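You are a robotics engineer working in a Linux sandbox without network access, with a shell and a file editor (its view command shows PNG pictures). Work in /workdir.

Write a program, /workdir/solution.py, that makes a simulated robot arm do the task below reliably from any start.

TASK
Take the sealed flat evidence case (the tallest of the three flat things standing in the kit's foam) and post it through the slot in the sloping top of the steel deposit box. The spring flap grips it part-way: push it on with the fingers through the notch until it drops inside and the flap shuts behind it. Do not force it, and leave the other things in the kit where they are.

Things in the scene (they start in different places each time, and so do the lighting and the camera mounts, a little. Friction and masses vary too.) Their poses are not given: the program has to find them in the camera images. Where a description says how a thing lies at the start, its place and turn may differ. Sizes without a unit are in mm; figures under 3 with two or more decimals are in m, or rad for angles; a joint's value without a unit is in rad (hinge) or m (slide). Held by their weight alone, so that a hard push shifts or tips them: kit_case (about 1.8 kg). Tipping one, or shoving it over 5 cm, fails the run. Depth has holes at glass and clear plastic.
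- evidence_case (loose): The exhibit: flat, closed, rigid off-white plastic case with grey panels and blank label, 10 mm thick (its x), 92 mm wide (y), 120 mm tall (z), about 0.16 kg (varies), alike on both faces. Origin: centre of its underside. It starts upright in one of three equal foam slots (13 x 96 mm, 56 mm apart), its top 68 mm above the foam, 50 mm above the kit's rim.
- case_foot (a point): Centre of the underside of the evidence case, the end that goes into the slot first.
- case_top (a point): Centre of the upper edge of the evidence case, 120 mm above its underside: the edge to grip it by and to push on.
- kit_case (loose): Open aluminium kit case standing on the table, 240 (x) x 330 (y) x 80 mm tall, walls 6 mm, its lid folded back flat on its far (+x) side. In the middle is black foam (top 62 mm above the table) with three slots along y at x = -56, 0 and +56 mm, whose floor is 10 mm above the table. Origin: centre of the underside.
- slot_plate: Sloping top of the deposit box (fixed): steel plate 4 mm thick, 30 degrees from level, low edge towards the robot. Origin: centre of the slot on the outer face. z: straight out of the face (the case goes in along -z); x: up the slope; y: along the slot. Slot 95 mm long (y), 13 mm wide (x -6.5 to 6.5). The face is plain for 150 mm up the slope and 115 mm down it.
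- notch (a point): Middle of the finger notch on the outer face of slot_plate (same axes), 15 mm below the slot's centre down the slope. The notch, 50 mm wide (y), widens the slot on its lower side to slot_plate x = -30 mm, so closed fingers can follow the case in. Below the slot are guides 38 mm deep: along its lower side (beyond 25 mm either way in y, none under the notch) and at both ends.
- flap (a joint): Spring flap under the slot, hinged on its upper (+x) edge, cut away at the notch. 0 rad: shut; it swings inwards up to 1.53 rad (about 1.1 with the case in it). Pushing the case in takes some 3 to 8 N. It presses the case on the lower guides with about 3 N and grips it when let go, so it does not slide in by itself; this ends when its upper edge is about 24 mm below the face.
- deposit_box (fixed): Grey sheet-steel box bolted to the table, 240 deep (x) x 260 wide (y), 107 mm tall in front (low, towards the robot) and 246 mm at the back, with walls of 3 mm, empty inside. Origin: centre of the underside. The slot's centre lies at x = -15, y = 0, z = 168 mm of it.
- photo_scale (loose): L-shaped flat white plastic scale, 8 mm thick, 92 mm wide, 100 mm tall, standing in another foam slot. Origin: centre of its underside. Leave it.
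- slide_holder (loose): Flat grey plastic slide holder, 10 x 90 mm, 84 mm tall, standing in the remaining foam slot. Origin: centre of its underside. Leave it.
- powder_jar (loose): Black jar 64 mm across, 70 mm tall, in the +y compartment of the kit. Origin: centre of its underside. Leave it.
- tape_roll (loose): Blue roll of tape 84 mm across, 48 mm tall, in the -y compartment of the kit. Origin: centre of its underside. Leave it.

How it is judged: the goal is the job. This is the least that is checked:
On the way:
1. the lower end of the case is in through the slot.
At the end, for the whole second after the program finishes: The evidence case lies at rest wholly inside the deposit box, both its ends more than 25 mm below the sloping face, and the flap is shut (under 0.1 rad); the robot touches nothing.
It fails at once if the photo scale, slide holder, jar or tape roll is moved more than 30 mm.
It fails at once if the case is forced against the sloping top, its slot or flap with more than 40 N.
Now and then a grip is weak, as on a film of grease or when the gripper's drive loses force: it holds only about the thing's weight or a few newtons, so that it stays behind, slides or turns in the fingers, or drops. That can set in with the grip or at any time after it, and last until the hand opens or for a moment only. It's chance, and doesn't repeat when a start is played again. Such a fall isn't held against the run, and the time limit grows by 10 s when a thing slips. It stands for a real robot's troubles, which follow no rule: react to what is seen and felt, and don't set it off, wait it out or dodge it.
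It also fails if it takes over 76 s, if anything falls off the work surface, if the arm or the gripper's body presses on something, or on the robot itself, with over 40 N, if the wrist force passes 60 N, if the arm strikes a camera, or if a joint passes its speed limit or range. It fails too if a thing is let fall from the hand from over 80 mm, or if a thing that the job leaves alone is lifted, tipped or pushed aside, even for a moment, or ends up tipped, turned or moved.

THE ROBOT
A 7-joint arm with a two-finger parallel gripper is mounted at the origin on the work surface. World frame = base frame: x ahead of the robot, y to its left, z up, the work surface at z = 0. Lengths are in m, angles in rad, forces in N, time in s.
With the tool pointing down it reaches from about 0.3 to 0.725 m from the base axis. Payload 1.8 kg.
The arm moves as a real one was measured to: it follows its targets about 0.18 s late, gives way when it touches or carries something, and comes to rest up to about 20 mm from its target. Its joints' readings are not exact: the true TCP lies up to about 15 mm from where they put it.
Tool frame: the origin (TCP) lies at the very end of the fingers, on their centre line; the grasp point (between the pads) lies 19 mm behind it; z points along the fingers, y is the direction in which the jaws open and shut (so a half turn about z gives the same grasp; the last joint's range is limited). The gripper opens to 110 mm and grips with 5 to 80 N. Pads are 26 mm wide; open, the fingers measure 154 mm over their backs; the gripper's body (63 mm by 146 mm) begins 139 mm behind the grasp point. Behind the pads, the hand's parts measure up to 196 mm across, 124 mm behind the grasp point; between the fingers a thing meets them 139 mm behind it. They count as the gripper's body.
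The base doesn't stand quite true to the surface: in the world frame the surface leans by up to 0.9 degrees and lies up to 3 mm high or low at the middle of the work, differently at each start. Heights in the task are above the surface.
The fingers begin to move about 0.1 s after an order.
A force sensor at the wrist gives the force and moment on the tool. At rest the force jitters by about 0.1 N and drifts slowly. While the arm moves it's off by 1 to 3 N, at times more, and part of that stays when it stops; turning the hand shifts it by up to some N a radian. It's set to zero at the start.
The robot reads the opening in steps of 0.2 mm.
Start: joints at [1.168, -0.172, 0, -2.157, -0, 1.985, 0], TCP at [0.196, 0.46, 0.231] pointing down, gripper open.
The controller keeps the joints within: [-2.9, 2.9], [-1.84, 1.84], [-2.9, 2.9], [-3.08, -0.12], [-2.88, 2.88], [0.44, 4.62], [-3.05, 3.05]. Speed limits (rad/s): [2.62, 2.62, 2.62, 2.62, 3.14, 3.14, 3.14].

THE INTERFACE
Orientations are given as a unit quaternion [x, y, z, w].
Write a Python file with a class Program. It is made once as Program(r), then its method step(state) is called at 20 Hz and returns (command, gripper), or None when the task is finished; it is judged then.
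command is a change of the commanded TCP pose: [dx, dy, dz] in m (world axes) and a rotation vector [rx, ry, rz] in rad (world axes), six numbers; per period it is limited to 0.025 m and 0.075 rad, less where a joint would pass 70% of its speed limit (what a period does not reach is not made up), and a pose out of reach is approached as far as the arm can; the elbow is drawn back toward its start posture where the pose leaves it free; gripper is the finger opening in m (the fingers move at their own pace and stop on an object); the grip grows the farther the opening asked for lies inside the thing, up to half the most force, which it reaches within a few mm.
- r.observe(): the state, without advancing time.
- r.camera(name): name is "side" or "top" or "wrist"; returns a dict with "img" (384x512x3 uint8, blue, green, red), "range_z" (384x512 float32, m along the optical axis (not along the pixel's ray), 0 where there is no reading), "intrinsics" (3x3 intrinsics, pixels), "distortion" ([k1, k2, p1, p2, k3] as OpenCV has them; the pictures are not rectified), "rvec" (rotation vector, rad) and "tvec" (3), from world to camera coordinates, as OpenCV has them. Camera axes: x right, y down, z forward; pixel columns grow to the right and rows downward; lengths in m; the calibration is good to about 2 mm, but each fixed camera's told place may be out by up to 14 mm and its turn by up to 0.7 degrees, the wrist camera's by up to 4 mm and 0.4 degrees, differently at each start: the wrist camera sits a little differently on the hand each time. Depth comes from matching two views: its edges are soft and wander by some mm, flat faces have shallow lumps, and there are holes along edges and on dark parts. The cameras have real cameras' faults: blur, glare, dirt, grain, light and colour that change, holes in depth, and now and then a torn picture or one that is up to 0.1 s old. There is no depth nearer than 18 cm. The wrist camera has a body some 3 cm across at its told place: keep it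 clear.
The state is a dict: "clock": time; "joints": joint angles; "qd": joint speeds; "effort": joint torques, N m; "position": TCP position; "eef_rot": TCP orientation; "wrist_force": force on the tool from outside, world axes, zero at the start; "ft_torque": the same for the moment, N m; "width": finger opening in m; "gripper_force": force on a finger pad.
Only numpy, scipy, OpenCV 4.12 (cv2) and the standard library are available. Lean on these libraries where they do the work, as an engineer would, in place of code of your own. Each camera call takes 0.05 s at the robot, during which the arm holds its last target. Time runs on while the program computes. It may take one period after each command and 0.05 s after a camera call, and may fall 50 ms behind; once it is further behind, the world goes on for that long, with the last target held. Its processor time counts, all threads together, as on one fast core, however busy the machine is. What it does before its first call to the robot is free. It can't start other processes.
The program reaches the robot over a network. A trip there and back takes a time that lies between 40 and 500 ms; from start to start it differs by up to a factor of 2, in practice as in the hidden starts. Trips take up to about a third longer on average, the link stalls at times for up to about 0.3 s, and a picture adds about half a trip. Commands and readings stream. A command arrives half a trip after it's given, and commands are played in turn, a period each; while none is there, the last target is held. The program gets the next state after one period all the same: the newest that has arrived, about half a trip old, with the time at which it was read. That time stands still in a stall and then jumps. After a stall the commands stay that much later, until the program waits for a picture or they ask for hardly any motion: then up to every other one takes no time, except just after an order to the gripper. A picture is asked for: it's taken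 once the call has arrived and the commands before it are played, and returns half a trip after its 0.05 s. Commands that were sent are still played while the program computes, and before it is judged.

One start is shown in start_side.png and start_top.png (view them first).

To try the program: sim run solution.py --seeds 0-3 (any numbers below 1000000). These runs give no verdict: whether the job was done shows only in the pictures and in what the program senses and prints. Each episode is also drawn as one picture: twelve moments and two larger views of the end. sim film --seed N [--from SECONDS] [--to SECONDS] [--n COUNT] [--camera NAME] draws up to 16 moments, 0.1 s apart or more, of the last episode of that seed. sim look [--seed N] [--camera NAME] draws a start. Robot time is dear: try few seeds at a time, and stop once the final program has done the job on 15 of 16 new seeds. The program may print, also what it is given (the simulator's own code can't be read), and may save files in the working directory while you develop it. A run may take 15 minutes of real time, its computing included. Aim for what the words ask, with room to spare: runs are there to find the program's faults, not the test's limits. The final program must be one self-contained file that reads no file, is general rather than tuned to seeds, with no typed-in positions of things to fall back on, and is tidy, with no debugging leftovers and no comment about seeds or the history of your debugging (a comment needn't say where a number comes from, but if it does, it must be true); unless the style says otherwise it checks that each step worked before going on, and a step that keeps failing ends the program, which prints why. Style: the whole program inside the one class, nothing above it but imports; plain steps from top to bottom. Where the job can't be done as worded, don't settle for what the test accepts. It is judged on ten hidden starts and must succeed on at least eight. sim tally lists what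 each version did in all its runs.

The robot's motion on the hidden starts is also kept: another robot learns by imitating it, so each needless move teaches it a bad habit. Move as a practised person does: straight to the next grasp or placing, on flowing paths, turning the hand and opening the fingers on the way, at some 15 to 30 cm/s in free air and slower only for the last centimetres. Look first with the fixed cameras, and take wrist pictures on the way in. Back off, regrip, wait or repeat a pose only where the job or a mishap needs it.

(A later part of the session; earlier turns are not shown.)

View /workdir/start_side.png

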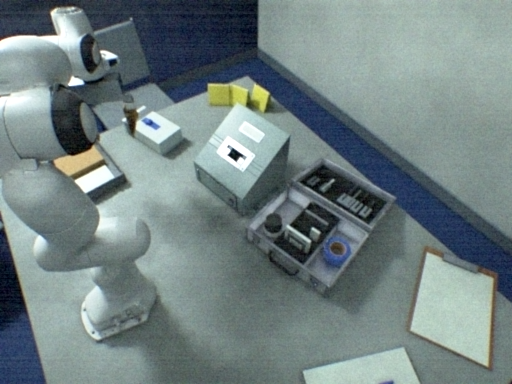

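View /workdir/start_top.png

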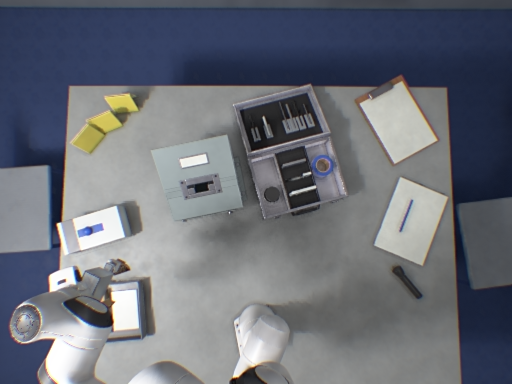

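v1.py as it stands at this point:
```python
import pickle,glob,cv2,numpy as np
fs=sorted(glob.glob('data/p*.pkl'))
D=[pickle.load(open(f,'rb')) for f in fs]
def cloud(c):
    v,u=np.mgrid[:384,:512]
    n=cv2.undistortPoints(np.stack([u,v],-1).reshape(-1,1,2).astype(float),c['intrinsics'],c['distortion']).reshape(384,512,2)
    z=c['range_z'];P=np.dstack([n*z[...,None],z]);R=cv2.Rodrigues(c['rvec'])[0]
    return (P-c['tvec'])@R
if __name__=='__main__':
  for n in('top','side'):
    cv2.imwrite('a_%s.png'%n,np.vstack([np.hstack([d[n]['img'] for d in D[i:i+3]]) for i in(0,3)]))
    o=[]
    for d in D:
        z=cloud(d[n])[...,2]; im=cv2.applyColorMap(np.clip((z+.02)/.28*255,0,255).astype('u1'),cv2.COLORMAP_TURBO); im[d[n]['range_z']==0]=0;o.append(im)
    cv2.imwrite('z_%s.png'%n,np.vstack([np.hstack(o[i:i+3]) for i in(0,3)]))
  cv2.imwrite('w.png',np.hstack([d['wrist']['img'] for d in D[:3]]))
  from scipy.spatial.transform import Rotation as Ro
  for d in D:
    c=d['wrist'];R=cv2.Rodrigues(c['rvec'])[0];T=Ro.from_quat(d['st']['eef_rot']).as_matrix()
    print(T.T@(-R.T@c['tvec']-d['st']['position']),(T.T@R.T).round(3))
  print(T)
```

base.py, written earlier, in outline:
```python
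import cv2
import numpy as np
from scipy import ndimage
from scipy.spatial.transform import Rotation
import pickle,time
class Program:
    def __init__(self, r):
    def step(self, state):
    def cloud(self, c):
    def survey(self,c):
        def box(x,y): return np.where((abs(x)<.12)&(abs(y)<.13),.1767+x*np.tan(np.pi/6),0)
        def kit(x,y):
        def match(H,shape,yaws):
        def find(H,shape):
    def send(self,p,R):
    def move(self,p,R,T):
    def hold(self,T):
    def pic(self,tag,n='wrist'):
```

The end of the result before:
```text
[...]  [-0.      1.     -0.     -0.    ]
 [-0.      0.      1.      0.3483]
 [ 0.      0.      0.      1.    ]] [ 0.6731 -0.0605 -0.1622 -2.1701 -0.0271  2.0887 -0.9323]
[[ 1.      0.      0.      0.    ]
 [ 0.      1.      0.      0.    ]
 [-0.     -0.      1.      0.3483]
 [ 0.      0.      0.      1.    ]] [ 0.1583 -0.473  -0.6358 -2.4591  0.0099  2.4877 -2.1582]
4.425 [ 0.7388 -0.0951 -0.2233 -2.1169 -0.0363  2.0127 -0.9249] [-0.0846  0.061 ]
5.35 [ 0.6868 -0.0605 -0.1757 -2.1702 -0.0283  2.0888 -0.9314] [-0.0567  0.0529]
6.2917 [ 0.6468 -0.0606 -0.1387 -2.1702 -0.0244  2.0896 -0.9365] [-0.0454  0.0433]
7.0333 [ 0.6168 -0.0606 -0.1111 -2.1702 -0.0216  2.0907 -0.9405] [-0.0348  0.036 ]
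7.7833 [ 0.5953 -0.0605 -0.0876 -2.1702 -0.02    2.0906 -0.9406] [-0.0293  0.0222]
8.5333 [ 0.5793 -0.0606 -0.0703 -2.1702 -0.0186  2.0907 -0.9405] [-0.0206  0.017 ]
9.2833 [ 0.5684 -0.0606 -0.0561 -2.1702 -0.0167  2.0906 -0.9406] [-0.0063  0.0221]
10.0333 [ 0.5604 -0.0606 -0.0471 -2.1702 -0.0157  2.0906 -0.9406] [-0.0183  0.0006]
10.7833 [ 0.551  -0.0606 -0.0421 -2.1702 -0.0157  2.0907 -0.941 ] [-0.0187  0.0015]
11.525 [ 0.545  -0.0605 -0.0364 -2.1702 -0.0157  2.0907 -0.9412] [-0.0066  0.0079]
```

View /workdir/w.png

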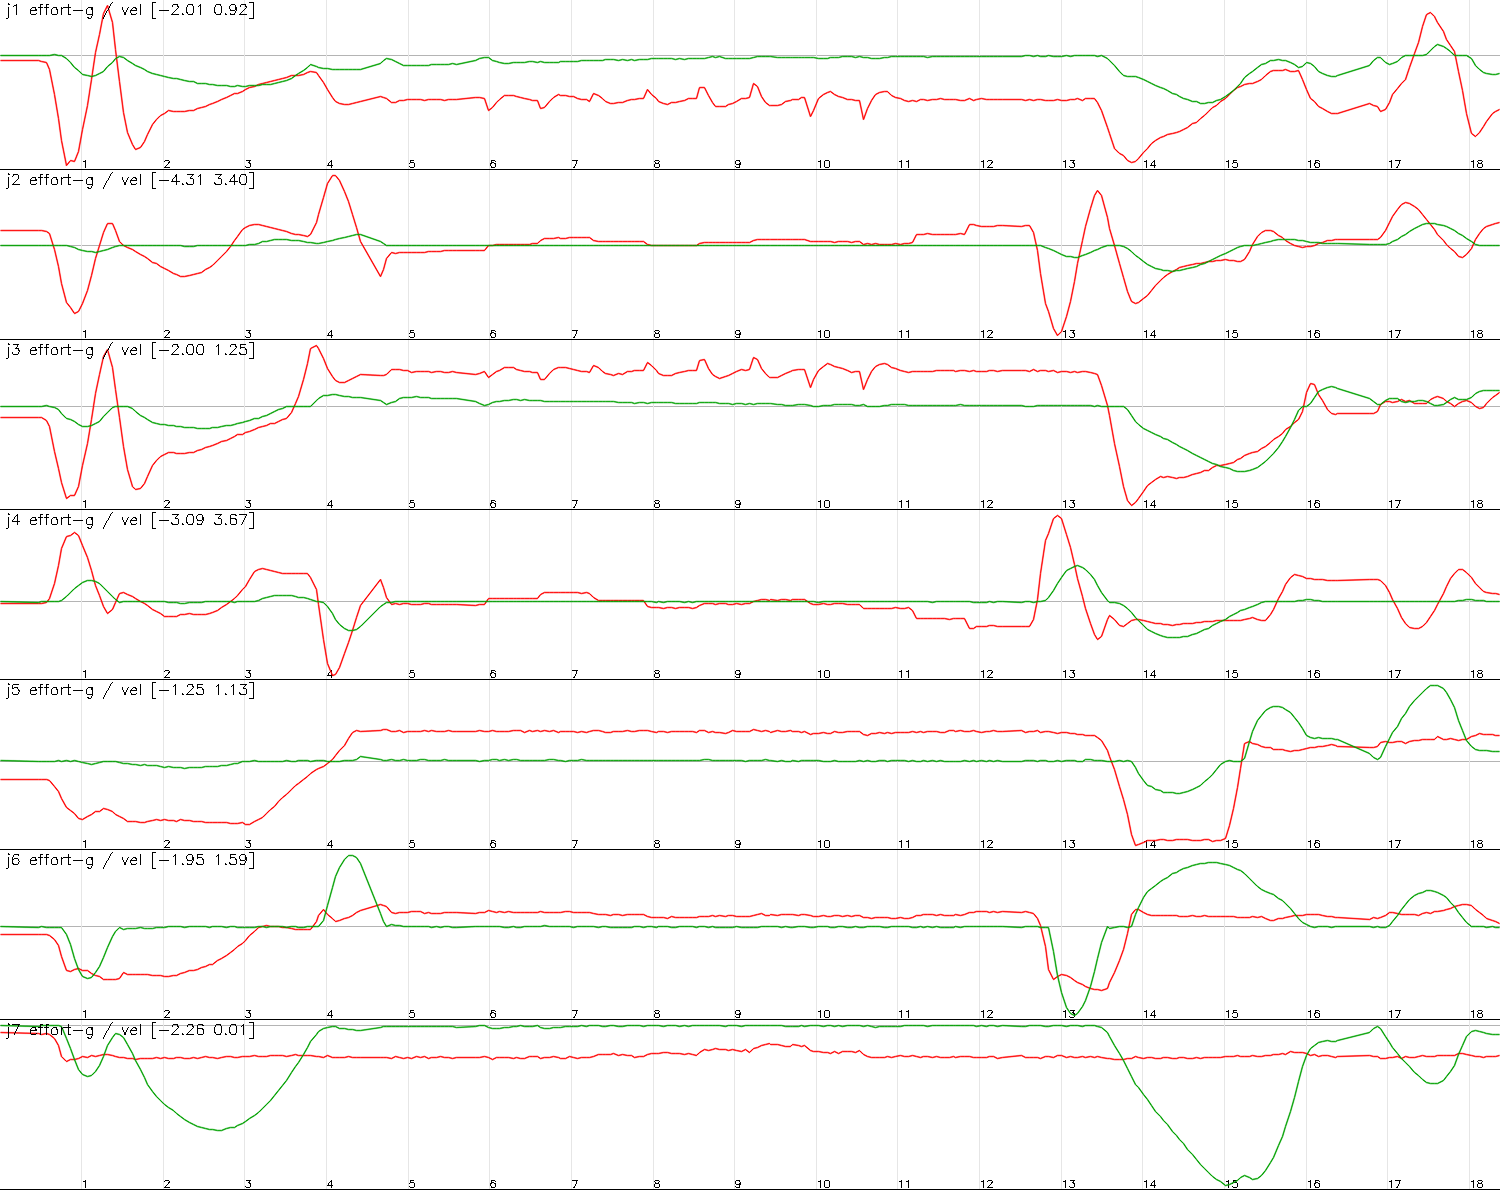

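```bash
cd /workdir; cat > v6.py <<'E'
from v1 import *
from base import Program
from scipy.spatial.transform import Rotation as Ro
from scipy.optimize import minimize
from scipy import ndimage
np.set_printoptions(precision=2,suppress=True,linewidth=200)
def proj(c,P): return cv2.projectPoints(P.reshape(-1,3),c['rvec'],c['tvec'],c['intrinsics'],c['distortion'])[0].reshape(P.shape[:-1]+(2,)).astype('f4')
out=[]
for f in sorted(glob.glob('data/e_*')):
    log,pics=pickle.load(open(f,'rb'))
    case,Rk,slot,Rs=Program(None).survey(pics[0][1])
    for t,c,s in pics:
        if t.startswith('hover'):
            P=cloud(c)[c['range_z']>0];L=Rk.inv().apply(P-case)
            k=(abs(L[:,0])<.04)&(abs(L[:,1])<.08)&(abs(L[:,2])<.025);L=L[k]
            z=np.percentile(L[:,2],80);L=L[abs(L[:,2]-z)<.004]
            print(t,len(L),np.percentile(L,[2,50,98],axis=0).T.ravel()*1e3,np.degrees(np.polyfit(L[:,1],L[:,0],1)[0]),np.degrees(np.polyfit(L[:,1],L[:,2],1)[0]))
        if t.startswith('slot'):
            P=cloud(c)[c['range_z']>0];L=Rs.inv().apply(P-slot)
            k=(abs(L[:,0]-.015)<.1)&(abs(L[:,1])<.1)&(abs(L[:,2])<.025);L=L[k];A=np.c_[L[:,:2],np.ones(len(L))];k=np.ones(len(L),bool)
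            for tol in(.006,.003,.002):
                w=np.linalg.lstsq(A[k],L[k,2],rcond=None)[0];k=abs(A@w-L[:,2])<tol
            print(t,np.degrees(w[:2]),w[2]*1e3,(A@w-L[:,2])[k].std()*1e3)
            R=Rs*Ro.from_rotvec([w[1],-w[0],0]);o=slot+Rs.apply([0,0,w[2]])
            g=cv2.cvtColor(c['img'],cv2.COLOR_BGR2GRAY).astype('f4')
            segs=[((6.5,46),(6.5,10),(1,0)),((-6.5,46),(-6.5,27),(-1,0)),((-5,47.5),(5,47.5),(0,1)),((-28,25),(-8,25),(0,1)),((-30,23),(-30,5),(-1,0))]
            pts=np.vstack([np.linspace(a,b,15) for a,b,n in segs]);ns=np.vstack([[n]*15 for a,b,n in segs])
            def W(p,xy):return o+R.apply(Ro.from_euler('z',p[2]/100).apply(np.c_[xy,np.zeros(len(xy))])/1e3+np.r_[p[:2],0]/1e3)
            def sc(p,d):
                a,b=[ndimage.map_coordinates(g,proj(c,W(p,pts+ns*e)).T[::-1],order=1) for e in(d,-d)];return -(a-b).mean()
            p=min(([x,y,0] for x in range(-24,25,2) for y in range(-24,25,2)),key=lambda p:sc(np.array(p,float),2))
            for d in(2,1):p=minimize(sc,p,(d,),method='Nelder-Mead',options=dict(initial_simplex=np.array(p)+np.r_[[[0,0,0]],np.eye(3)])).x
            print('  ',p,W(p,np.zeros((1,2)))*1e3)
            y,x=np.mgrid[140:-80:-1/3,-130:170:1/3];uv=proj(c,W(p,np.c_[x.ravel(),y.ravel()])).reshape(x.shape+(2,))
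            im=cv2.remap(c['img'],uv,None,cv2.INTER_CUBIC)
            for xx in range(-120,170,10):cv2.line(im,((xx+130)*3,0),((xx+130)*3,15 if xx%50 else 30),(0,0,255))
            for yy in range(-70,140,10):cv2.line(im,(0,(140-yy)*3),(15 if yy%50 else 30,(140-yy)*3),(0,0,255))
            out.append(im)
cv2.imwrite('w.png',np.vstack([np.hstack(out[:2]),np.hstack(out[2:])]))
E
python3 v6.py
```

View /workdir/w.png

```text
box 0.81531197 [ 0.6  -0.21] 6.000000000000001 kit 0.67968506 [0.45 0.25] -6.000000000000001 [np.float64(0.08833178972025507), np.float64(0.12730120039763582), np.float64(0.08748322191225959)]
hover0 701 [ -2.12   2.78   7.25 -32.68  11.11  36.16   7.56  10.09  11.68] -0.36327915735573135 0.28742578131638374
hover 917 [ -2.58   1.96   6.88 -31.52   8.39  36.25   7.76  10.08  11.63] -0.4667238729575617 0.03828214902727613
hover2 1007 [ -2.5    2.15   7.03 -30.58   5.36  36.19   7.82  10.09  11.64] -0.4341358039521966 0.042024805787619794
slot120 [-0.18 -0.6 ] 16.278052463311692 0.839984809936256
   [-11.12  -7.24   5.9 ] [[ 565.61 -218.13  176.63]]
slot40 [-0.21 -0.38] 16.305568916771968 0.8034374020356948
   [-10.31  -5.27   6.38] [[ 566.11 -216.1   177.03]]
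box 0.854398 [0.53 0.27] -2.0000000000000004 kit 0.7063622 [ 0.57 -0.13] 5.000000000000001 [np.float64(0.12478748780115395), np.float64(0.0905604671828037), np.float64(0.09272110207675646)]
hover0 371 [  6.83  11.06  16.14 -10.51   3.6   18.     1.71   4.44   6.25] 1.147492693332672 -1.602598805235848
hover 342 [ 6.84 11.55 15.58 -4.35  7.5  18.46  1.8   4.43  6.24] 0.38093206952588393 -2.939423860485224
hover2 330 [ 6.94 11.67 15.67 -3.47  7.47 18.29  2.    4.61  6.34] 2.920773143344845 -3.259059673392697
slot120 [ 0.21 -0.83] 3.689558879890551 0.8354116039060826
   [ 10.77 -22.17   3.03] [[519.03 245.61 176.89]]
slot40 [ 0.11 -0.55] 3.12442425116105 0.7974337708335516
   [  8.71 -20.75   2.91] [[517.65 247.08 175.24]]
```

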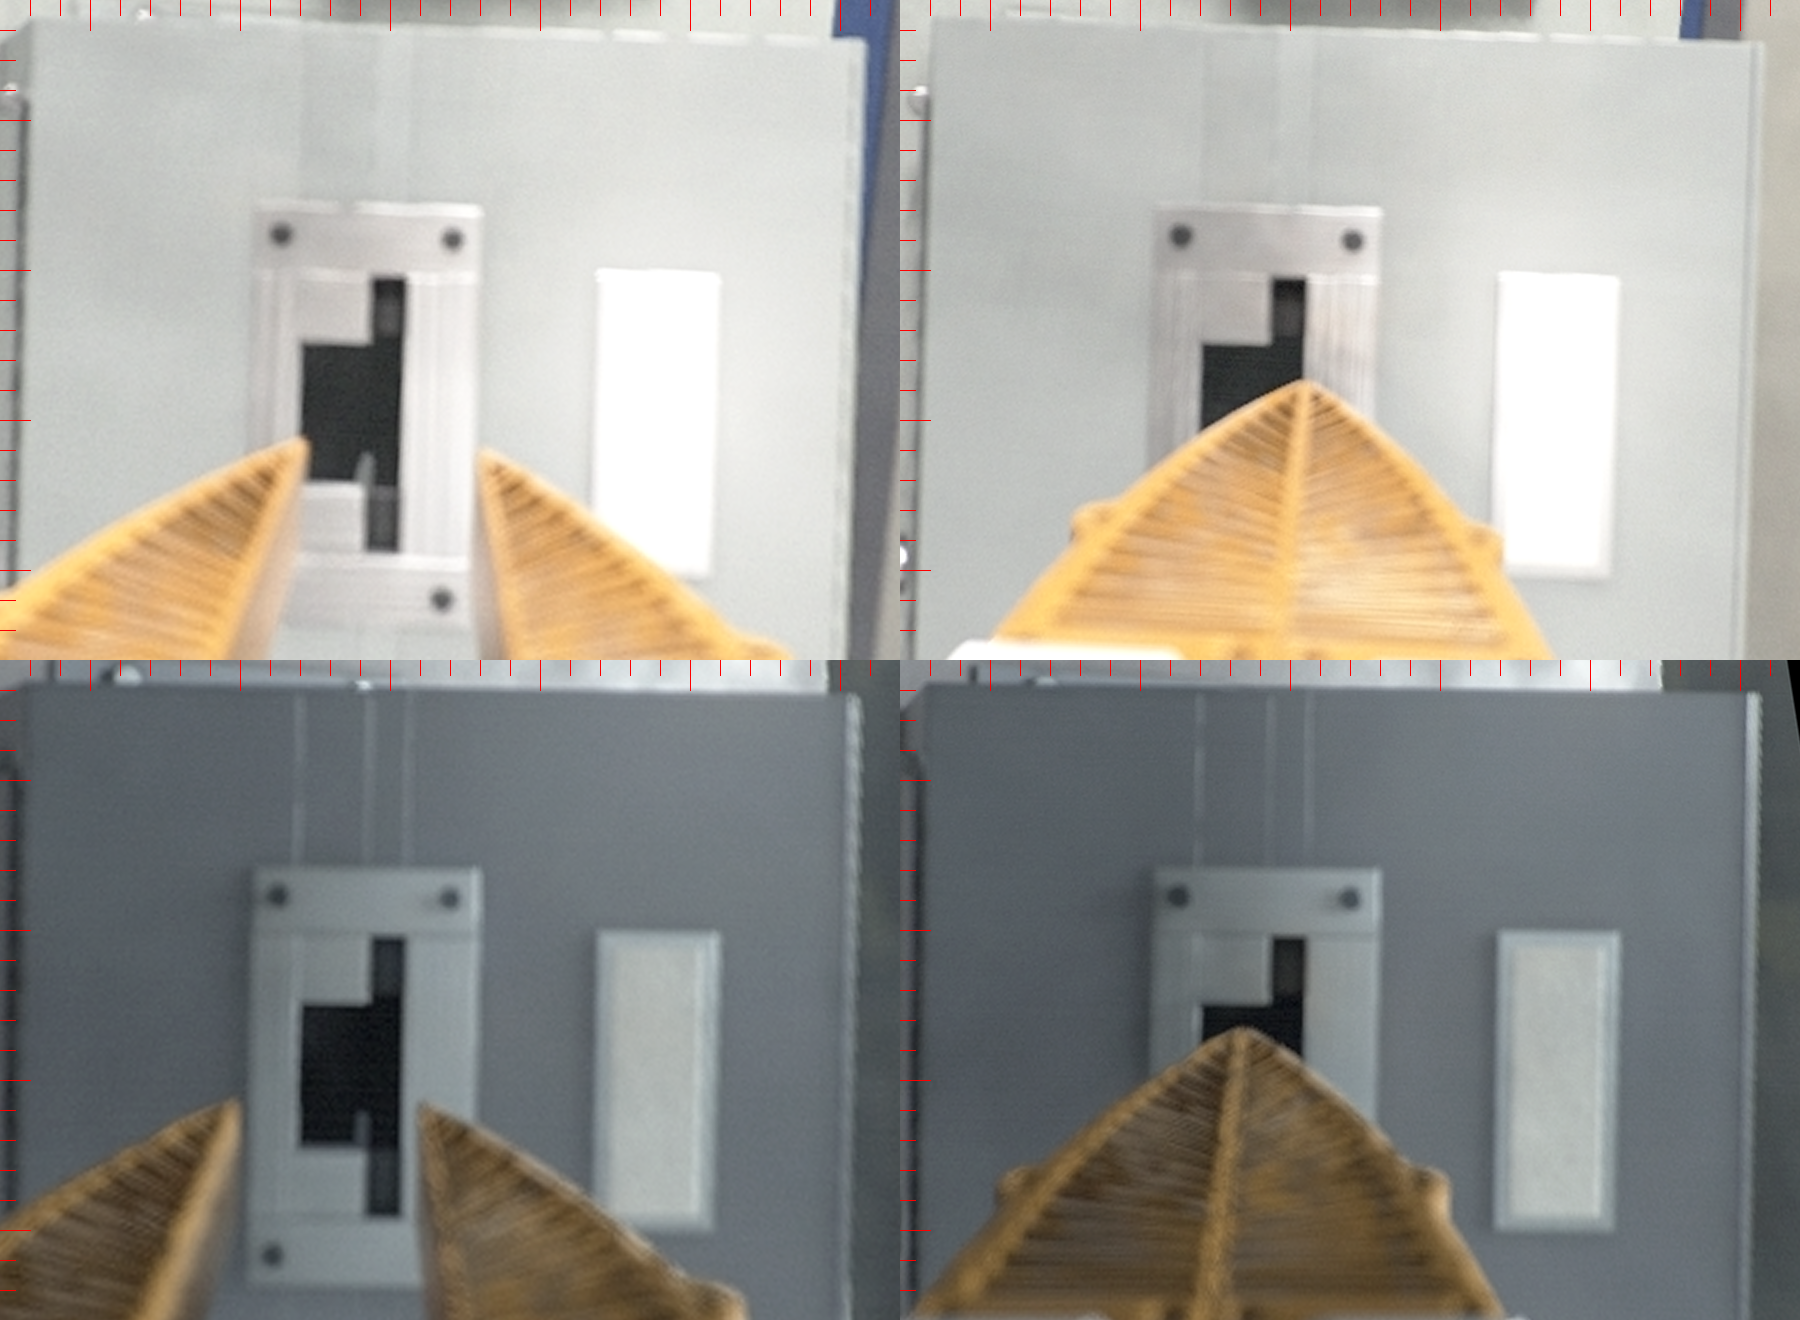

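```bash
cd /workdir; cat > v7.py <<'E'
exec(open('v6.py').read().split('out=[]')[0])
import time
out=[]
for f in sorted(glob.glob('data/e_*')):
    log,pics=pickle.load(open(f,'rb'))
    case,Rk,slot,Rs=Program(None).survey(pics[0][1])
    for t,c,s in pics:
        if t.startswith('slot'):
            P=cloud(c)[c['range_z']>0];L=Rs.inv().apply(P-slot)
            k=(abs(L[:,0]-.015)<.1)&(abs(L[:,1])<.1)&(abs(L[:,2])<.025);L=L[k];A=np.c_[L[:,:2],np.ones(len(L))];k=np.ones(len(L),bool)
            for tol in(.006,.003,.002):
                w=np.linalg.lstsq(A[k],L[k,2],rcond=None)[0];k=abs(A@w-L[:,2])<tol
            R=Rs*Ro.from_rotvec([w[1],-w[0],0]);o=slot+Rs.apply([0,0,w[2]])
            g=(cv2.cvtColor(c['img'],cv2.COLOR_BGR2GRAY).astype('f4')/255)
            def rect(o,R,xs,ys):
                x,y=np.meshgrid(xs,ys);return cv2.remap(g,proj(c,o+R.apply(np.c_[x.ravel(),y.ravel(),0*x.ravel()]/1e3)).reshape(x.shape+(2,)),None,cv2.INTER_CUBIC)
            # notch coarse
            I=rect(o,R,np.arange(-70,50.),np.arange(-30,100.));T=np.ones((40,52),'f4');x,y=np.meshgrid(np.arange(-38,14),np.arange(15,55));T[((abs(x)<6.5)&(y<47.5))|((x>-30)&(x<6.5)&(y<25))]=0
            _,_,_,m=cv2.minMaxLoc(cv2.matchTemplate(I,T,cv2.TM_CCOEFF_NORMED));o=o+R.apply([m[0]-70+38,m[1]-30-15,0])/1e3
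            sc=[];As=np.radians(np.arange(-4,4.1,.25))
            for a in As:
                I=rect(o,R*Ro.from_euler('z',a),np.arange(-100,140.),np.arange(20,140.))
                sc.append(((np.diff(I.mean(1))**2).sum(),(np.diff(I.mean(0))**2).sum()))
            sc=np.array(sc);print(t,np.degrees(As[sc.argmax(0)]),np.degrees(As[sc.sum(1).argmax()]))
            R=R*Ro.from_euler('z',As[sc.sum(1).argmax()])
            xs=np.arange(-60,130,.25);ys=np.arange(-80,140,.25);I=rect(o,R,xs,ys)
            B=cv2.GaussianBlur(I,None,7)-cv2.GaussianBlur(I,None,14)
            for sx,sy in((-38,60),(20,60),(-38,-60),(20,-60)):
                i,j=int((sy+80)*4),int((sx+60)*4);m=cv2.minMaxLoc(B[i-20:i+20,j-20:j+20]);print('   screw',xs[j-20+m[2][0]],ys[i-20+m[2][1]],round(m[0],3))
            for gam in(1,2.2):
              Lx=np.clip(I,0,1)**gam
              def ex(y0,y1,x,sg):
                p=np.gradient(Lx[(ys>y0)&(ys<y1)].mean(0))*sg;k=abs(xs-x)<4;p=np.clip(p[k]-p[k].max()*.3,0,None);return round(p@xs[k]/p.sum(),2)
              def ey(x0,x1,y,sg):
                p=np.gradient(Lx[:,(xs>x0)&(xs<x1)].mean(1))*sg;k=abs(ys-y)<4;p=np.clip(p[k]-p[k].max()*.3,0,None);return round(p@ys[k]/p.sum(),2)
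              print('   ',gam,'x',*[ex(30,44,-6.5,-1),ex(30,44,6.5,1),ex(15,22,-30,-1)],'y',*[ey(-4,4,47.5,1),ey(-26,-10,25,1),ey(-26,-14,-25,-1),ey(-4,4,-47.5,-1)],'label',*[ex(0,40,70,1),ex(0,40,110,-1),ey(80,100,50,-1),ey(80,100,-50,1)])
E
python3 v7.py
```

```text
box 0.81531197 [ 0.6  -0.21] 6.000000000000001 kit 0.67968506 [0.45 0.25] -6.000000000000001 [np.float64(0.08833178972025507), np.float64(0.12730120039763582), np.float64(0.08748322191225959)]
slot120 [ 1.5 -0.5] 1.5000000000000002
   screw -35.5 60.25 -0.15
   screw 21.75 60.5 -0.189
   screw -38.75 -57.25 -0.017
   screw 22.0 -59.75 -0.18
    1 x -4.85 6.81 -27.3 y 47.13 24.46 -22.08 -44.68 label 71.09 111.38 52.88 -48.85
    2.2 x -5.53 7.56 -27.96 y 47.89 25.19 -22.35 -44.9 label 71.14 111.35 52.86 -48.57
slot40 [ 1.75 -0.25] 1.75
   screw -35.75 60.75 -0.145
   screw 21.5 61.0 -0.19
   screw -43.0 -60.0 -0.001
   screw 15.0 -65.0 -0.012
    1 x -5.12 6.6 -27.34 y 47.87 25.1 -24.96 -47.55 label 70.85 110.83 52.72 -48.44
    2.2 x -5.67 7.3 -27.85 y 48.5 25.65 -24.95 -47.62 label 70.91 110.78 52.71 -48.36
box 0.854398 [0.53 0.27] -2.0000000000000004 kit 0.7063622 [ 0.57 -0.13] 5.000000000000001 [np.float64(0.12478748780115395), np.float64(0.0905604671828037), np.float64(0.09272110207675646)]
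slot120 [1. 1.] 1.0
   screw -36.25 60.5 -0.083
   screw 21.0 60.5 -0.106
   screw -36.75 -59.25 -0.083
   screw 15.75 -55.25 -0.025
    1 x -5.45 6.17 -28.12 y 47.69 24.54 -22.94 -45.82 label 70.24 110.6 50.34 -48.13
    2.2 x -6.08 6.79 -28.94 y 48.4 25.42 -23.87 -46.71 label 70.51 110.25 50.06 -47.8
slot40 [1.   1.25] 1.0
   screw -36.0 60.0 -0.076
   screw 21.0 59.75 -0.111
   screw -33.25 -65.0 -0.013
   screw 22.75 -65.0 -0.003
    1 x -5.27 6.34 -27.79 y 47.04 24.01 -24.36 -47.84 label 70.37 110.42 49.84 -49.32
    2.2 x -5.91 7.02 -28.44 y 47.68 24.67 -24.31 -47.87 label 70.64 109.95 49.64 -48.95
```

```bash
cd /workdir; cat > solution.py <<'E'
import cv2
import numpy as np
from scipy import ndimage
from scipy.interpolate import BPoly
from scipy.spatial.transform import Rotation


class Program:
    DT = 0.05
    LAG = 0.30
    UP = np.array([0.0, 0.0, 1.0])
    CASE = np.array([0.010, 0.092, 0.120])
    GRIP_DEPTH = 0.035
    HOLD = Rotation.from_matrix([[0, 1, 0], [1, 0, 0], [0, 0, -1]])
    PUSH = Rotation.from_matrix([[1, 0, 0], [0, -1, 0], [0, 0, -1]])

    class Failed(Exception):
        pass

    def __init__(self, r):
        cv2.setNumThreads(1)
        self.r = r
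        self.rays = {}
        self.time = 0.0
        self.steps = self.job()

    def step(self, state):
        self.read(state)
        try:
            return next(self.steps, None)
        except self.Failed as why:
            print("stopped:", why)
            return None

    def note(self, *a):
        print("%.2f" % self.time, *a)

    # ---------------------------------------------------------------- the job
    def job(self):
        self.begin()
        yield from self.pick()
        yield from self.carry()
        yield from self.insert()
        yield from self.push()

    def begin(self):
        self.sent = (self.pos, self.rot)
        self.ref = (self.pos, self.rot)
        self.past = [(self.time, np.r_[self.pos, self.rot.as_quat()])]
        self.bias = np.zeros(6)
        self.tip = np.zeros(3)
        self.speed = 0.0
        self.opening = 0.11
        self.calibrate(self.r.camera("wrist"))
        self.survey(self.picture("top"))

    def pick(self):
        R = self.kit_rot * self.HOLD
        hover = self.top + 0.06 * self.UP
        mid = self.ref[0] + 0.35 * (hover - self.ref[0])
        mid[2] = 0.29
        yield from self.glide([mid, hover + 0.12 * self.UP, hover], R, 0.30, 0.05)
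        self.find_top(self.picture("wrist"))
        R = self.kit_rot * self.HOLD
        up = self.kit_rot.apply(self.UP)
        self.opening = 0.036
        grasp = self.top - self.GRIP_DEPTH * up
        yield from self.glide([self.top + 0.03 * up, self.top + 0.02 * up, grasp], R, 0.10, 0, turn=(0, 0.5))
        yield from self.settle(np.array([0.003, 0.001, 0.003]), 1.0)
        self.picture("wrist")
        top = self.rot.inv().apply(self.top - self.pos)
        self.foot = np.array([top[0], 0, top[2] + self.CASE[2]])
        self.note("foot", self.foot, top)
        self.opening = 0.0
        for i in range(20):
            yield self.command(*self.ref, gain=0)
            if self.state["gripper_force"] > 20:
                break
        self.note("width", self.state["width"], self.state["gripper_force"])
        self.picture("wrist")

    def carry(self):
        self.tip = self.foot
        up = self.kit_rot.apply(self.UP)
        n = self.slot_rot.apply(self.UP)
        yield from self.glide([self.aim() + 0.075 * up], self.ref[1], 0.15, 0.15)
        self.picture("wrist")
        end = self.slot + 0.05 * n
        yield from self.glide([self.aim() + 0.19 * up, end + 0.10 * n, end], self.slot_rot * self.HOLD, 0.28, 0.03,
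                              turn=(0.1, 0.9))

    def insert(self):
        self.find_slot(self.picture("wrist"))
        n = self.slot_rot.apply(self.UP)
        yield from self.glide([self.slot + 0.025 * n, self.slot + 0.014 * n], self.slot_rot * self.HOLD, 0.05, 0.01, turn=(0, .7))
        self.find_slot(self.picture("wrist"))
        n = self.slot_rot.apply(self.UP)
        R = self.slot_rot * self.HOLD
        yield from self.glide([self.slot + 0.003 * n], R, 0.015, 0)
        yield from self.settle(np.array([0.0006, 0.0006, 0.002]), 2.0)
        self.find_slot(self.picture("wrist"), keep=True)
        rest = self.force
        goal = self.foot[2] - 0.010
        depth = -0.003
        for i in range(160):
            at = self.slot_rot.inv().apply(self.pos + self.rot.apply(self.foot) - self.slot)
            f = (self.force - rest) @ n
            if i % 4 == 0:
                self.note("ins", at * 1e3, self.slot_rot.inv().apply(self.force - rest))
            if -at[2] > goal - 0.004:
                break
            if f > 14:
                self.picture("wrist")
                raise self.Failed("blocked")
            depth = min(depth + self.DT * (0.015 if -at[2] < 0.008 else 0.05), goal)
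            yield self.command(self.slot - depth * n - R.apply(self.foot), R)
        self.picture("wrist")
        self.sticks_out = self.CASE[2] + at[2]

    def push(self):
        self.tip = np.zeros(3)
        self.opening = 0.022
        for i in range(6):
            yield self.command(*self.ref, gain=0)
        n, x = self.slot_rot.apply(self.UP), self.slot_rot.apply([1, 0, 0])
        above = self.slot + (self.sticks_out + 0.012) * n
        yield from self.glide([above], self.ref[1], 0.12, 0)
        yield from self.settle(np.array([0.01, 0.01, 0.005]), 1.0)
        self.picture("wrist")
        self.opening = 0.0
        R = self.slot_rot * self.PUSH
        yield from self.glide([above - 0.009 * x], R, 0.1, 0)
        yield from self.settle(np.array([0.002, 0.002, 0.005]), 1.0)
        self.picture("wrist")
        rest = self.force
        depth = -(self.sticks_out + 0.012)
        for i in range(120):
            at = self.slot_rot.inv().apply(self.pos - self.slot)
            f = (self.force - rest) @ n
            if i % 2 == 0:
                self.note("push", at * 1e3, self.slot_rot.inv().apply(self.force - rest))
            if -at[2] > 0.030 or f > 18:
                break
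            depth = min(depth + self.DT * 0.04, 0.033)
            yield self.command(self.slot - depth * n - 0.009 * x, R)
        self.picture("wrist")
        yield from self.glide([self.slot + 0.06 * n - 0.009 * x], R, 0.15, 0)
        yield from self.settle(np.array([0.01, 0.01, 0.01]), 1.0)
        self.picture("wrist")

    # ---------------------------------------------------------------- motion
    def read(self, state):
        self.fresh = state["clock"] > getattr(self, "state", {"clock": -1})["clock"]
        self.state = state
        self.time = max(self.time, state["clock"])
        self.pos = np.array(state["position"])
        self.rot = Rotation.from_quat(state["eef_rot"])
        self.force = np.array(state["wrist_force"])

    def aim(self):
        return self.ref[0] + self.ref[1].apply(self.tip)

    def error(self, p, R):
        return np.r_[p + R.apply(self.tip) - self.pos - self.rot.apply(self.tip), (R * self.rot.inv()).as_rotvec()]

    def command(self, p, R, gain=1.0):
        self.ref = (p, R)
        q = R.as_quat()
        q *= np.sign(q @ self.past[-1][1][3:])
        self.past = self.past[-30:] + [(self.time, np.r_[p, q])]
        self.time += self.DT
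        times, poses = map(np.array, zip(*self.past))
        when = self.state["clock"] - self.LAG + np.array([-0.1, 0, 0.1])
        due = np.array([np.interp(when, times, column) for column in poses.T]).T
        early, _, late = errors = [self.error(d[:3], Rotation.from_quat(d[3:])) for d in due]
        e = np.mean(errors, axis=0)
        w = np.array([1, 1, 1, 0.1, 0.1, 0.1])
        v = late - early
        slack = 0.4 * np.clip(np.linalg.norm(v * w) / 0.02 - 0.3, 0, 1)
        e -= v * np.clip((e * w) @ (v * w) / ((v * w) @ (v * w) + 1e-12), -slack, slack)
        e = np.clip(e, -0.006 / w, 0.006 / w)
        self.e = e
        if self.fresh:
            self.bias = np.clip(self.bias + gain * 2.5 * self.DT * e, -0.03 / w, 0.03 / w)
        offset = self.bias + 0.4 * gain * e
        rot = Rotation.from_rotvec(offset[3:]) * R
        pos = p + R.apply(self.tip) + offset[:3] - rot.apply(self.tip)
        move, turn = pos - self.sent[0], (rot * self.sent[1].inv()).as_rotvec()
        move *= min(1, 0.024 / (np.linalg.norm(move) + 1e-12))
        turn *= min(1, 0.074 / (np.linalg.norm(turn) + 1e-12))
        self.sent = (self.sent[0] + move, Rotation.from_rotvec(turn) * self.sent[1])
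        return np.r_[move, turn], self.opening

    def glide(self, points, R, speed, end_speed, turn=(0, 1)):
        path = BPoly(np.array([self.aim(), *points])[:, None], [0, 1])(np.linspace(0, 1, 101))
        s = np.r_[0, np.cumsum(np.linalg.norm(np.diff(path, axis=0), axis=1) + 1e-8)]
        v = np.sqrt(np.minimum(self.speed ** 2 + s, end_speed ** 2 + 0.7 * (s[-1] - s))).clip(1e-4, speed)
        t = np.r_[0, np.cumsum(2 * np.diff(s) / (v[1:] + v[:-1]))]
        R0 = self.ref[1]
        swing = (R * R0.inv()).as_rotvec()
        n = int(np.ceil(max(t[-1], 1.5 * np.linalg.norm(swing) / 1.4 / (turn[1] - turn[0])) / self.DT))
        for u in np.arange(1, n + 1) / n:
            k = np.clip((u - turn[0]) / (turn[1] - turn[0]), 0, 1)
            rot = Rotation.from_rotvec(swing * k * k * (3 - 2 * k)) * R0
            point = np.array([np.interp(u * t[-1], t, column) for column in path.T])
            yield self.command(point - rot.apply(self.tip), rot)
        self.speed = end_speed

    def settle(self, within, seconds):
        self.speed = 0.0
        for i in range(int(seconds / self.DT)):
            e = self.rot.inv().apply(self.error(*self.ref)[:3])
            if np.all(abs(e) < within):
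                break
            yield self.command(*self.ref)
        self.note("settle", i, e * 1e3, np.degrees(self.error(*self.ref)[3:]))

    # ---------------------------------------------------------------- cameras
    def picture(self, name):
        c = self.r.camera(name)
        self.read(self.r.observe())
        c["rot"] = Rotation.from_rotvec(c["rvec"]).inv()
        c["pos"] = -c["rot"].apply(c["tvec"])
        if name == "wrist":
            c["hand_rot"] = c["rot"] * self.mount_rot.inv()
            c["hand_pos"] = c["pos"] - c["hand_rot"].apply(self.mount_pos)
            c["pos"] = c["pos"] - c["hand_rot"].apply(self.mount_error)
        return c

    def cloud(self, c, stride=1):
        key = c["intrinsics"][0, 0]
        if key not in self.rays:
            pixels = np.mgrid[:384, :512][::-1].reshape(2, -1).T.astype(np.float32)
            flat = cv2.undistortPoints(pixels[:, None], c["intrinsics"], c["distortion"])
            self.rays[key] = np.dstack([flat.reshape(384, 512, 2), np.ones((384, 512), np.float32)])
        z = c["range_z"][::stride, ::stride]
        return c["rot"].apply(self.rays[key][::stride, ::stride][z > 0] * z[z > 0, None]) + c["pos"]

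    def project(self, c, points):
        P = (points - c["pos"]) @ c["rot"].as_matrix()
        x, y = P[..., 0] / P[..., 2], P[..., 1] / P[..., 2]
        k1, k2, p1, p2, k3 = c["distortion"]
        r2 = x * x + y * y
        k = 1 + r2 * (k1 + r2 * (k2 + r2 * k3))
        K = c["intrinsics"]
        u = K[0, 0] * (x * k + 2 * p1 * x * y + p2 * (r2 + 2 * x * x)) + K[0, 2]
        v = K[1, 1] * (y * k + 2 * p2 * x * y + p1 * (r2 + 2 * y * y)) + K[1, 2]
        return np.stack([u, v], -1).astype(np.float32)

    def flatten(self, c, origin, rot, xs, ys):
        x, y = np.meshgrid(xs, ys)
        points = origin + np.dstack([x, y]) @ rot.as_matrix().T[:2] / 1000
        grey = cv2.cvtColor(c["img"], cv2.COLOR_BGR2GRAY).astype(np.float32) / 255
        return cv2.remap(grey, self.project(c, points), None, cv2.INTER_CUBIC, borderMode=cv2.BORDER_REPLICATE)

    @staticmethod
    def plane(points, tolerances):
        A = np.c_[points[:, :2], np.ones(len(points))]
        keep = np.ones(len(points), bool)
        for tolerance in tolerances:
            fit = np.linalg.lstsq(A[keep], points[keep, 2], rcond=None)[0]
            keep = abs(A @ fit - points[:, 2]) < tolerance
        return fit

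    def calibrate(self, c):
        rot = Rotation.from_rotvec(c["rvec"]).inv()
        self.mount_rot = self.rot.inv() * rot
        self.mount_pos = self.rot.inv().apply(-rot.apply(c["tvec"]) - self.pos)
        P = self.cloud(dict(c, rot=self.mount_rot, pos=self.mount_pos))
        P = P[(P[:, 2] > -0.05) & (P[:, 2] < -0.015) & (abs(P[:, 0]) < 0.02)]
        half = self.state["width"] / 2
        inner = P[(P[:, 0] < 0.004) & (abs(abs(P[:, 1]) - half) < 0.008)]
        y = (np.median(inner[inner[:, 1] > 0, 1]) + np.median(inner[inner[:, 1] < 0, 1])) / 2
        side = P[(abs(abs(P[:, 1] - y) - half - 0.006) < 0.004)]
        x = np.percentile(side[:, 0], 70)
        self.note("mount", x, y, np.percentile(inner[:, 0], 2))
        self.mount_error = np.array([x - 0.0115, y, 0])

    def survey(self, c):
        P = self.cloud(c)
        P = P[(P[:, 0] > 0.2) & (P[:, 0] < 0.96) & (abs(P[:, 1]) < 0.6)]
        table = self.plane(P[(abs(P[:, 2]) < 0.05) & (P[:, 0] < 0.8)][::5], (0.02, 0.01, 0.007, 0.005))
        P[:, 2] -= P[:, :2] @ table[:2] + table[2]
        cell, corner = 0.005, np.array([0.2, -0.6])
        H = np.full((153, 241), -1, np.float32)
        np.maximum.at(H, tuple(((P[:, :2] - corner) / cell).astype(int).T), P[:, 2])
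        gap, nearest = ndimage.distance_transform_edt(H < -0.5, return_indices=True)
        H = H[tuple(nearest)]
        H[(gap > 1.5) | (H > 0.28)] = 0

        def box(x, y):
            return np.where((abs(x) < 0.12) & (abs(y) < 0.13), 0.1767 + x * np.tan(np.pi / 6), 0)

        def kit(x, y):
            inside = np.where((abs(x) > 0.111) | (abs(y) > 0.156), 0.08, np.where(abs(y) < 0.065, 0.068, 0.015))
            return np.where((x > -0.12) & (abs(y) < 0.165), inside, 0)

        def match(shape, yaw):
            x, y = np.mgrid[-45:46, -45:46] * cell
            x, y = x * np.cos(yaw) + y * np.sin(yaw), y * np.cos(yaw) - x * np.sin(yaw)
            window = (abs(x) < 0.14) & (abs(y) < 0.185)
            T = shape(x, y)
            T = ((T - T[window].mean()) * window).astype(np.float32)
            _, score, _, at = cv2.minMaxLoc(cv2.matchTemplate(np.pad(H, 45), T, cv2.TM_CCORR))
            return score / (T ** 2).sum(), yaw, *(corner + (np.array(at[::-1]) + 0.5) * cell)

        def find(shape):
            yaw = max(match(shape, a) for a in np.radians(np.arange(-48, 49, 8)))[1]
            score, yaw, x, y = max(match(shape, a) for a in yaw + np.radians(np.arange(-4, 5)))
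            return np.array([x, y, 0]), Rotation.from_euler("z", yaw)

        self.box, self.box_rot = find(box)
        self.slot = self.box + self.box_rot.apply([-0.015, 0, 0.168])
        self.slot_rot = self.box_rot * Rotation.from_euler("y", -np.pi / 6)
        cells = np.dstack([*(np.indices(H.shape) * cell + corner[:, None, None]), 0 * H]) - self.box
        H[(abs(cells @ self.box_rot.as_matrix()) < (0.14, 0.15, 1)).all(-1)] = 0
        np.minimum(H, 0.085, out=H)
        self.kit, self.kit_rot = find(kit)
        L = self.kit_rot.inv().apply(P - self.kit)
        slots = (-0.056, 0, 0.056)
        heights = [np.percentile(L[(abs(L[:, 0] - x) < 0.014) & (abs(L[:, 1]) < 0.045), 2], 90) for x in slots]
        self.top = self.kit + self.kit_rot.apply([slots[np.argmax(heights)], 0, 0.13])
        self.note("survey", self.top, self.slot)

    def find_top(self, c):
        L = self.kit_rot.inv().apply(self.cloud(c) - self.top)
        L = L[(abs(L) < (0.04, 0.09, 0.025)).all(1)]
        z = np.percentile(L[:, 2], 90)
        L = L[abs(L[:, 2] - z + 0.001) < 0.004]
        L = L[abs(L[:, 0] - np.median(L[:, 0])) < 0.01]
        ends = np.percentile(L[:, 1], [1, 99])
        slope, x = np.polyfit(L[:, 1] - ends.mean(), L[:, 0], 1)
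        self.note("top", len(L), x, ends, np.degrees(slope), np.median(L[:, 2]))
        self.top = self.top + self.kit_rot.apply([x, ends.mean(), np.median(L[:, 2])])
        self.kit_rot = self.kit_rot * Rotation.from_euler("z", -slope)

    def find_slot(self, c, keep=False):
        L = self.slot_rot.inv().apply(self.cloud(c, 3) - self.slot)
        L = L[(abs(L - (0.015, 0.01, 0)) < (0.11, 0.1, 0.03)).all(1)]
        a, b, z = self.plane(L, (0.008, 0.004, 0.002, 0.002))
        origin = self.slot + self.slot_rot.apply([0, 0, z])
        rot = self.slot_rot * Rotation.from_rotvec([b, -a, 0])

        xs, ys = np.arange(-100, 140.0), np.arange(32, 150.0)
        I = self.flatten(c, origin, rot, xs, ys)
        gy, gx = np.gradient(I)
        x, y = np.meshgrid(xs, ys)
        yaws = np.radians(np.arange(-5, 5.1, 0.25))

        def sharpness(yaw):
            M = cv2.getRotationMatrix2D((120, 59), np.degrees(yaw), 1)
            J = cv2.warpAffine(I, M, I.shape[::-1], flags=cv2.INTER_CUBIC, borderMode=cv2.BORDER_REPLICATE)
            return (np.diff(J.mean(0)) ** 2).sum() + (np.diff(J.mean(1)) ** 2).sum()

        score = ndimage.gaussian_filter1d([sharpness(a) for a in yaws], 1.0)
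        fine = np.linspace(yaws[0], yaws[-1], 401)
        from scipy.interpolate import CubicSpline
        yaw = fine[CubicSpline(yaws, score)(fine).argmax()]
        rot = rot * Rotation.from_euler("z", yaw)

        xs, ys = np.arange(-85, 70, 0.5), np.arange(15, 105, 0.5)
        I = np.log(self.flatten(c, origin, rot, xs, ys).clip(0) + 0.05)
        rr = np.hypot(*np.mgrid[-13:14, -13:14]) / 2
        dot = cv2.GaussianBlur((rr > 3.2).astype(np.float32), None, 2)
        S = cv2.matchTemplate(I, dot, cv2.TM_CCOEFF_NORMED)
        pair = S[:, :-114] + S[:, 114:]
        _, best, _, (j, i) = cv2.minMaxLoc(pair)
        patch = cv2.resize(cv2.getRectSubPix(pair, (7, 7), (j, i)), None, fx=9, fy=9, interpolation=cv2.INTER_CUBIC)
        dj, di = (np.array(cv2.minMaxLoc(patch)[3]) - 31) / 9
        shift = np.array([xs[j + 13] + dj / 2 + 36.5, ys[i + 13] + di / 2 - 60, 0]) / 1000
        self.note("slot", best, shift * 1e3, z * 1e3, np.degrees([a, b, yaw]))
        if not keep:
            self.slot, self.slot_rot = origin + rot.apply(shift), rot
E
cat > wrap.txt <<'E'

import pickle as _pk, time as _t
np.set_printoptions(precision=4,suppress=True,linewidth=200)
_P=Program
class Program(_P):
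    def __init__(s,r):
        super().__init__(r); s._log=[]; s._pics=[]
    def picture(s,name):
        c=super().picture(name)
        import sys
        s._pics.append((sys._getframe(1).f_code.co_name,dict(c),s.state,{k:v for k,v in s.__dict__.items() if k in('slot','slot_rot','top','kit_rot','kit','foot','mount_error','mount_pos','mount_rot','box','box_rot','lean','held')}))
        return c
    def step(s,st):
        try: c=super().step(st)
        except Exception:
            import traceback; print(traceback.format_exc()); c=None
        if c is None:
            _pk.dump((s._log,s._pics),open('data/r_%d.pkl'%int(abs(s._pics[0][1]['tvec'][0])*1e6),'wb')); print('file',int(abs(s._pics[0][1]['tvec'][0])*1e6))
        else: s._log.append((s.state,s.ref,s.sent,s.bias.copy(),s.e.copy(),s.tip.copy(),s.opening))
        return c
E
cat solution.py wrap.txt > dev.py; sim run dev.py --seeds 0-1
```

```text
seed 0: ran (22.21 s, 0.12 s of it while the program computed)
  peaks (forces smoothed over 0.04 s; joint_speed as a share of its limit): {'wrist_N': 3.75, 'joint_speed': 0.4}
  printed:
    0.00 mount 0.01108881161036374 0.002410911350218741 -0.014521172028623816
    0.27 survey [0.4525 0.2525 0.13  ] [ 0.5826 -0.2093  0.168 ]
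    2.51 top 878 0.0006553054193272167 [-0.051  0.037] -1.2341867580808221 0.010096436955287278
    4.02 settle 9 [ 2.5519  0.7022 -2.5652] [ 0.1659 -0.1684  0.0293]
    4.18 foot [0.0017 0.     0.0827] [ 0.0017  0.0002 -0.0373]
    4.53 width 0.008029 39.99004578217864
    8.21 slot 1.9601683616638184 [-15.3889  -5.9444   0.    ] 15.854005696759575 [-0.128  -0.9195  0.5   ]
    9.00 slot 1.9642326831817627 [-0.6667  0.6667  0.    ] -0.17772423216420835 [0.0052 0.0502 0.125 ]
    10.00 settle 4 [-0.1072  0.3154  1.3257] [-0.0832  0.0587 -0.0167]
    10.21 slot 1.9658300876617432 [0.7222 0.6667 0.    ] 0.321403742529056 [ 0.0013 -0.0027  0.225 ]
    10.21 ins [-0.3969  0.7394  1.8517] [0. 0. 0.]
    10.41 ins [-0.8741  0.5757  1.0081] [ 0.146  -0.1904  0.1932]
    10.61 ins [-0.1572  0.4961  1.1116] [ 0.1721 -0.5149  0.2315]
    10.81 ins [ 0.5118  0.3049 -0.5259] [ 0.0241 -0.6641  0.6449]
    11.01 ins [ 0.3492  0.6525 -4.1634] [ 0.0177 -0.2424 -0.121 ]
    11.22 ins [ 0.3556  0.6229 -6.3925] [-0.8258  0.3664  3.2177]
    11.42 ins [ 0.5575  0.7578 -7.8448] [-0.7816 -0.2202  3.6702]
    11.62 ins [  0.3072   0.5335 -11.2944] [-0.8685  0.1547  4.6265]
    11.82 ins [  0.3767   0.7251 -18.1374] [-0.7287 -0.2719  4.0266]
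    12.02 ins [  0.1456   0.871  -29.8628] [ 0.3442 -0.7554  1.0273]
    12.22 ins [  0.1757   1.0516 -42.1831] [ 0.6957 -0.4217  1.9302]
    12.42 ins [  0.1547   1.3424 -51.5832] [-0.1909  0.8509  1.6729]
    12.62 ins [  0.1741   1.7289 -60.6686] [0.3411 1.1917 1.959 ]
    12.82 ins [  0.275    1.8819 -70.2831] [0.678  1.2139 1.6907]
    14.35 settle 6 [ 5.7883 -9.948   2.5287] [-0.1546  1.0456 -0.2698]
    16.23 settle 0 [-0.7796 -1.0319 -0.1159] [ 4.1115  0.4437 -6.8888]
    16.40 push [-7.8572  0.053  61.9173] [0. 0. 0.]
    16.50 push [-8.1065  0.1448 61.9418] [ 0.8179  0.5092 -0.7271]
    16.61 push [-8.346   0.0664 61.9058] [ 0.6202  0.3097 -0.5073]
    16.71 push [-8.6883  0.2903 61.658 ] [ 0.4288  0.754  -0.3747]
    16.81 push [-9.8847  1.2302 60.7982] [ 0.8475  0.4827 -0.3764]
    16.91 push [-11.5133   2.3613  59.6027] [ 1.3578  0.2213 -0.518 ]
    17.01 push [-13.5808   3.7357  56.9752] [ 0.7044 -0.5324  0.0858]
    17.11 push [-14.9712   5.5575  53.2286] [1.1822 0.3977 0.1049]
    17.21 push [-15.1415   6.4762  47.1443] [ 0.4005  0.0852 -0.5703]
    17.32 push [-14.8444   6.5609  39.8554] [ 0.2458  0.4914 -0.2173]
    17.42 push [-14.5654   6.1261  33.6607] [ 0.1936  0.2884 -0.9799]
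    17.52 push [-14.688    5.5396  27.4348] [ 0.212   0.4916 -1.3909]
    17.62 push [-15.1055   5.0024  22.2016] [ 0.3342  1.3462 -1.1074]
    17.72 push [-14.6362   4.1407  18.2343] [-0.3586  0.7663 -0.1413]
    17.82 push [-13.2198   2.9087  15.1364] [ 0.4536  0.3654 -0.3076]
    17.92 push [-11.3362   1.5694  12.3824] [ 0.5412  0.8267 -0.734 ]
    18.02 push [-9.4667  0.4473  9.4103] [ 0.3325  0.6512 -0.2743]
    18.12 push [-8.1182 -0.2762  5.8621] [ 0.3412  0.4011 -0.2749]
    18.22 push [-7.4853 -0.3878  1.686 ] [-0.361   0.0089 -0.37  ]
    18.32 push [-7.6491 -0.1459 -3.2735] [ 0.7429  0.2723 -0.2698]
    18.42 push [-8.0137  0.128  -6.0584] [1.3724 0.6465 0.1964]
    18.52 push [ -9.1053   0.5906 -12.2153] [ 0.3553  0.5833 -0.3442]
    18.62 push [ -9.7849   0.5944 -16.3445] [ 0.1469  1.0261 -0.6665]
    18.72 push [-10.166    0.5037 -19.2119] [ 0.2766  0.6148 -0.4913]
    18.82 push [-10.0722   0.073  -22.7431] [ 1.0866  1.2295 -0.3728]
    18.92 push [ -9.5838  -0.2215 -25.9499] [ 1.0212  0.0687 -0.6219]
    19.02 push [ -9.1138  -0.562  -29.4525] [ 0.0258 -0.0681 -0.542 ]
    20.63 settle 6 [-7.9694  2.3923  3.524 ] [ 0.049   0.967  -0.0938]
    file 22041
seed 1: stopped at 0.17 s: the program stopped with an error, or used up its computing time (0.17 s)
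  peaks (forces smoothed over 0.04 s; joint_speed as a share of its limit): {'wrist_N': 0.03, 'joint_speed': 0.0}
  printed:
    numpy/_core/fromnumeric.py:3860: RuntimeWarning: Mean of empty slice.
      return _methods._mean(a, axis=axis, dtype=dtype,
    numpy/_core/_methods.py:144: RuntimeWarning: invalid value encountered in scalar divide
      ret = ret.dtype.type(ret / rcount)
    Traceback (most recent call last):
      File "/workdir/dev.py", line 391, in step
        _pk.dump((s._log,s._pics),open('data/r_%d.pkl'%int(abs(s._pics[0][1]['tvec'][0])*1e6),'wb')); print('file',int(abs(s._pics[0][1]['tvec'][0])*1e6))
                                                               ~~~~~~~^^^
    IndexError: list index out of range
    Traceback (most recent call last):
      File "/workdir/dev.py", line 387, in step
        try: c=super().step(st)
               ~~~~~~~~~~~~^^^^
      File "/workdir/dev.py", line 30, in step
        return next(self.steps, None)
      File "/workdir/dev.py", line 40, in job
        self.begin()
        ~~~~~~~~~~^^
      File "/workdir/dev.py", line 54, in begin
        self.calibrate(self.r.camera("wrist"))
        ~~~~~~~~~~~~~~^^^^^^^^^^^^^^^^^^^^^^^^
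      File "/workdir/dev.py", line 275, in calibrate
        x = np.percentile(side[:, 0], 70)
    IndexError: index -1 is out of bounds for axis 0 with size 0
seed 0 drawn, picture: /workdir/pics/film_10_0.png
2 run
```

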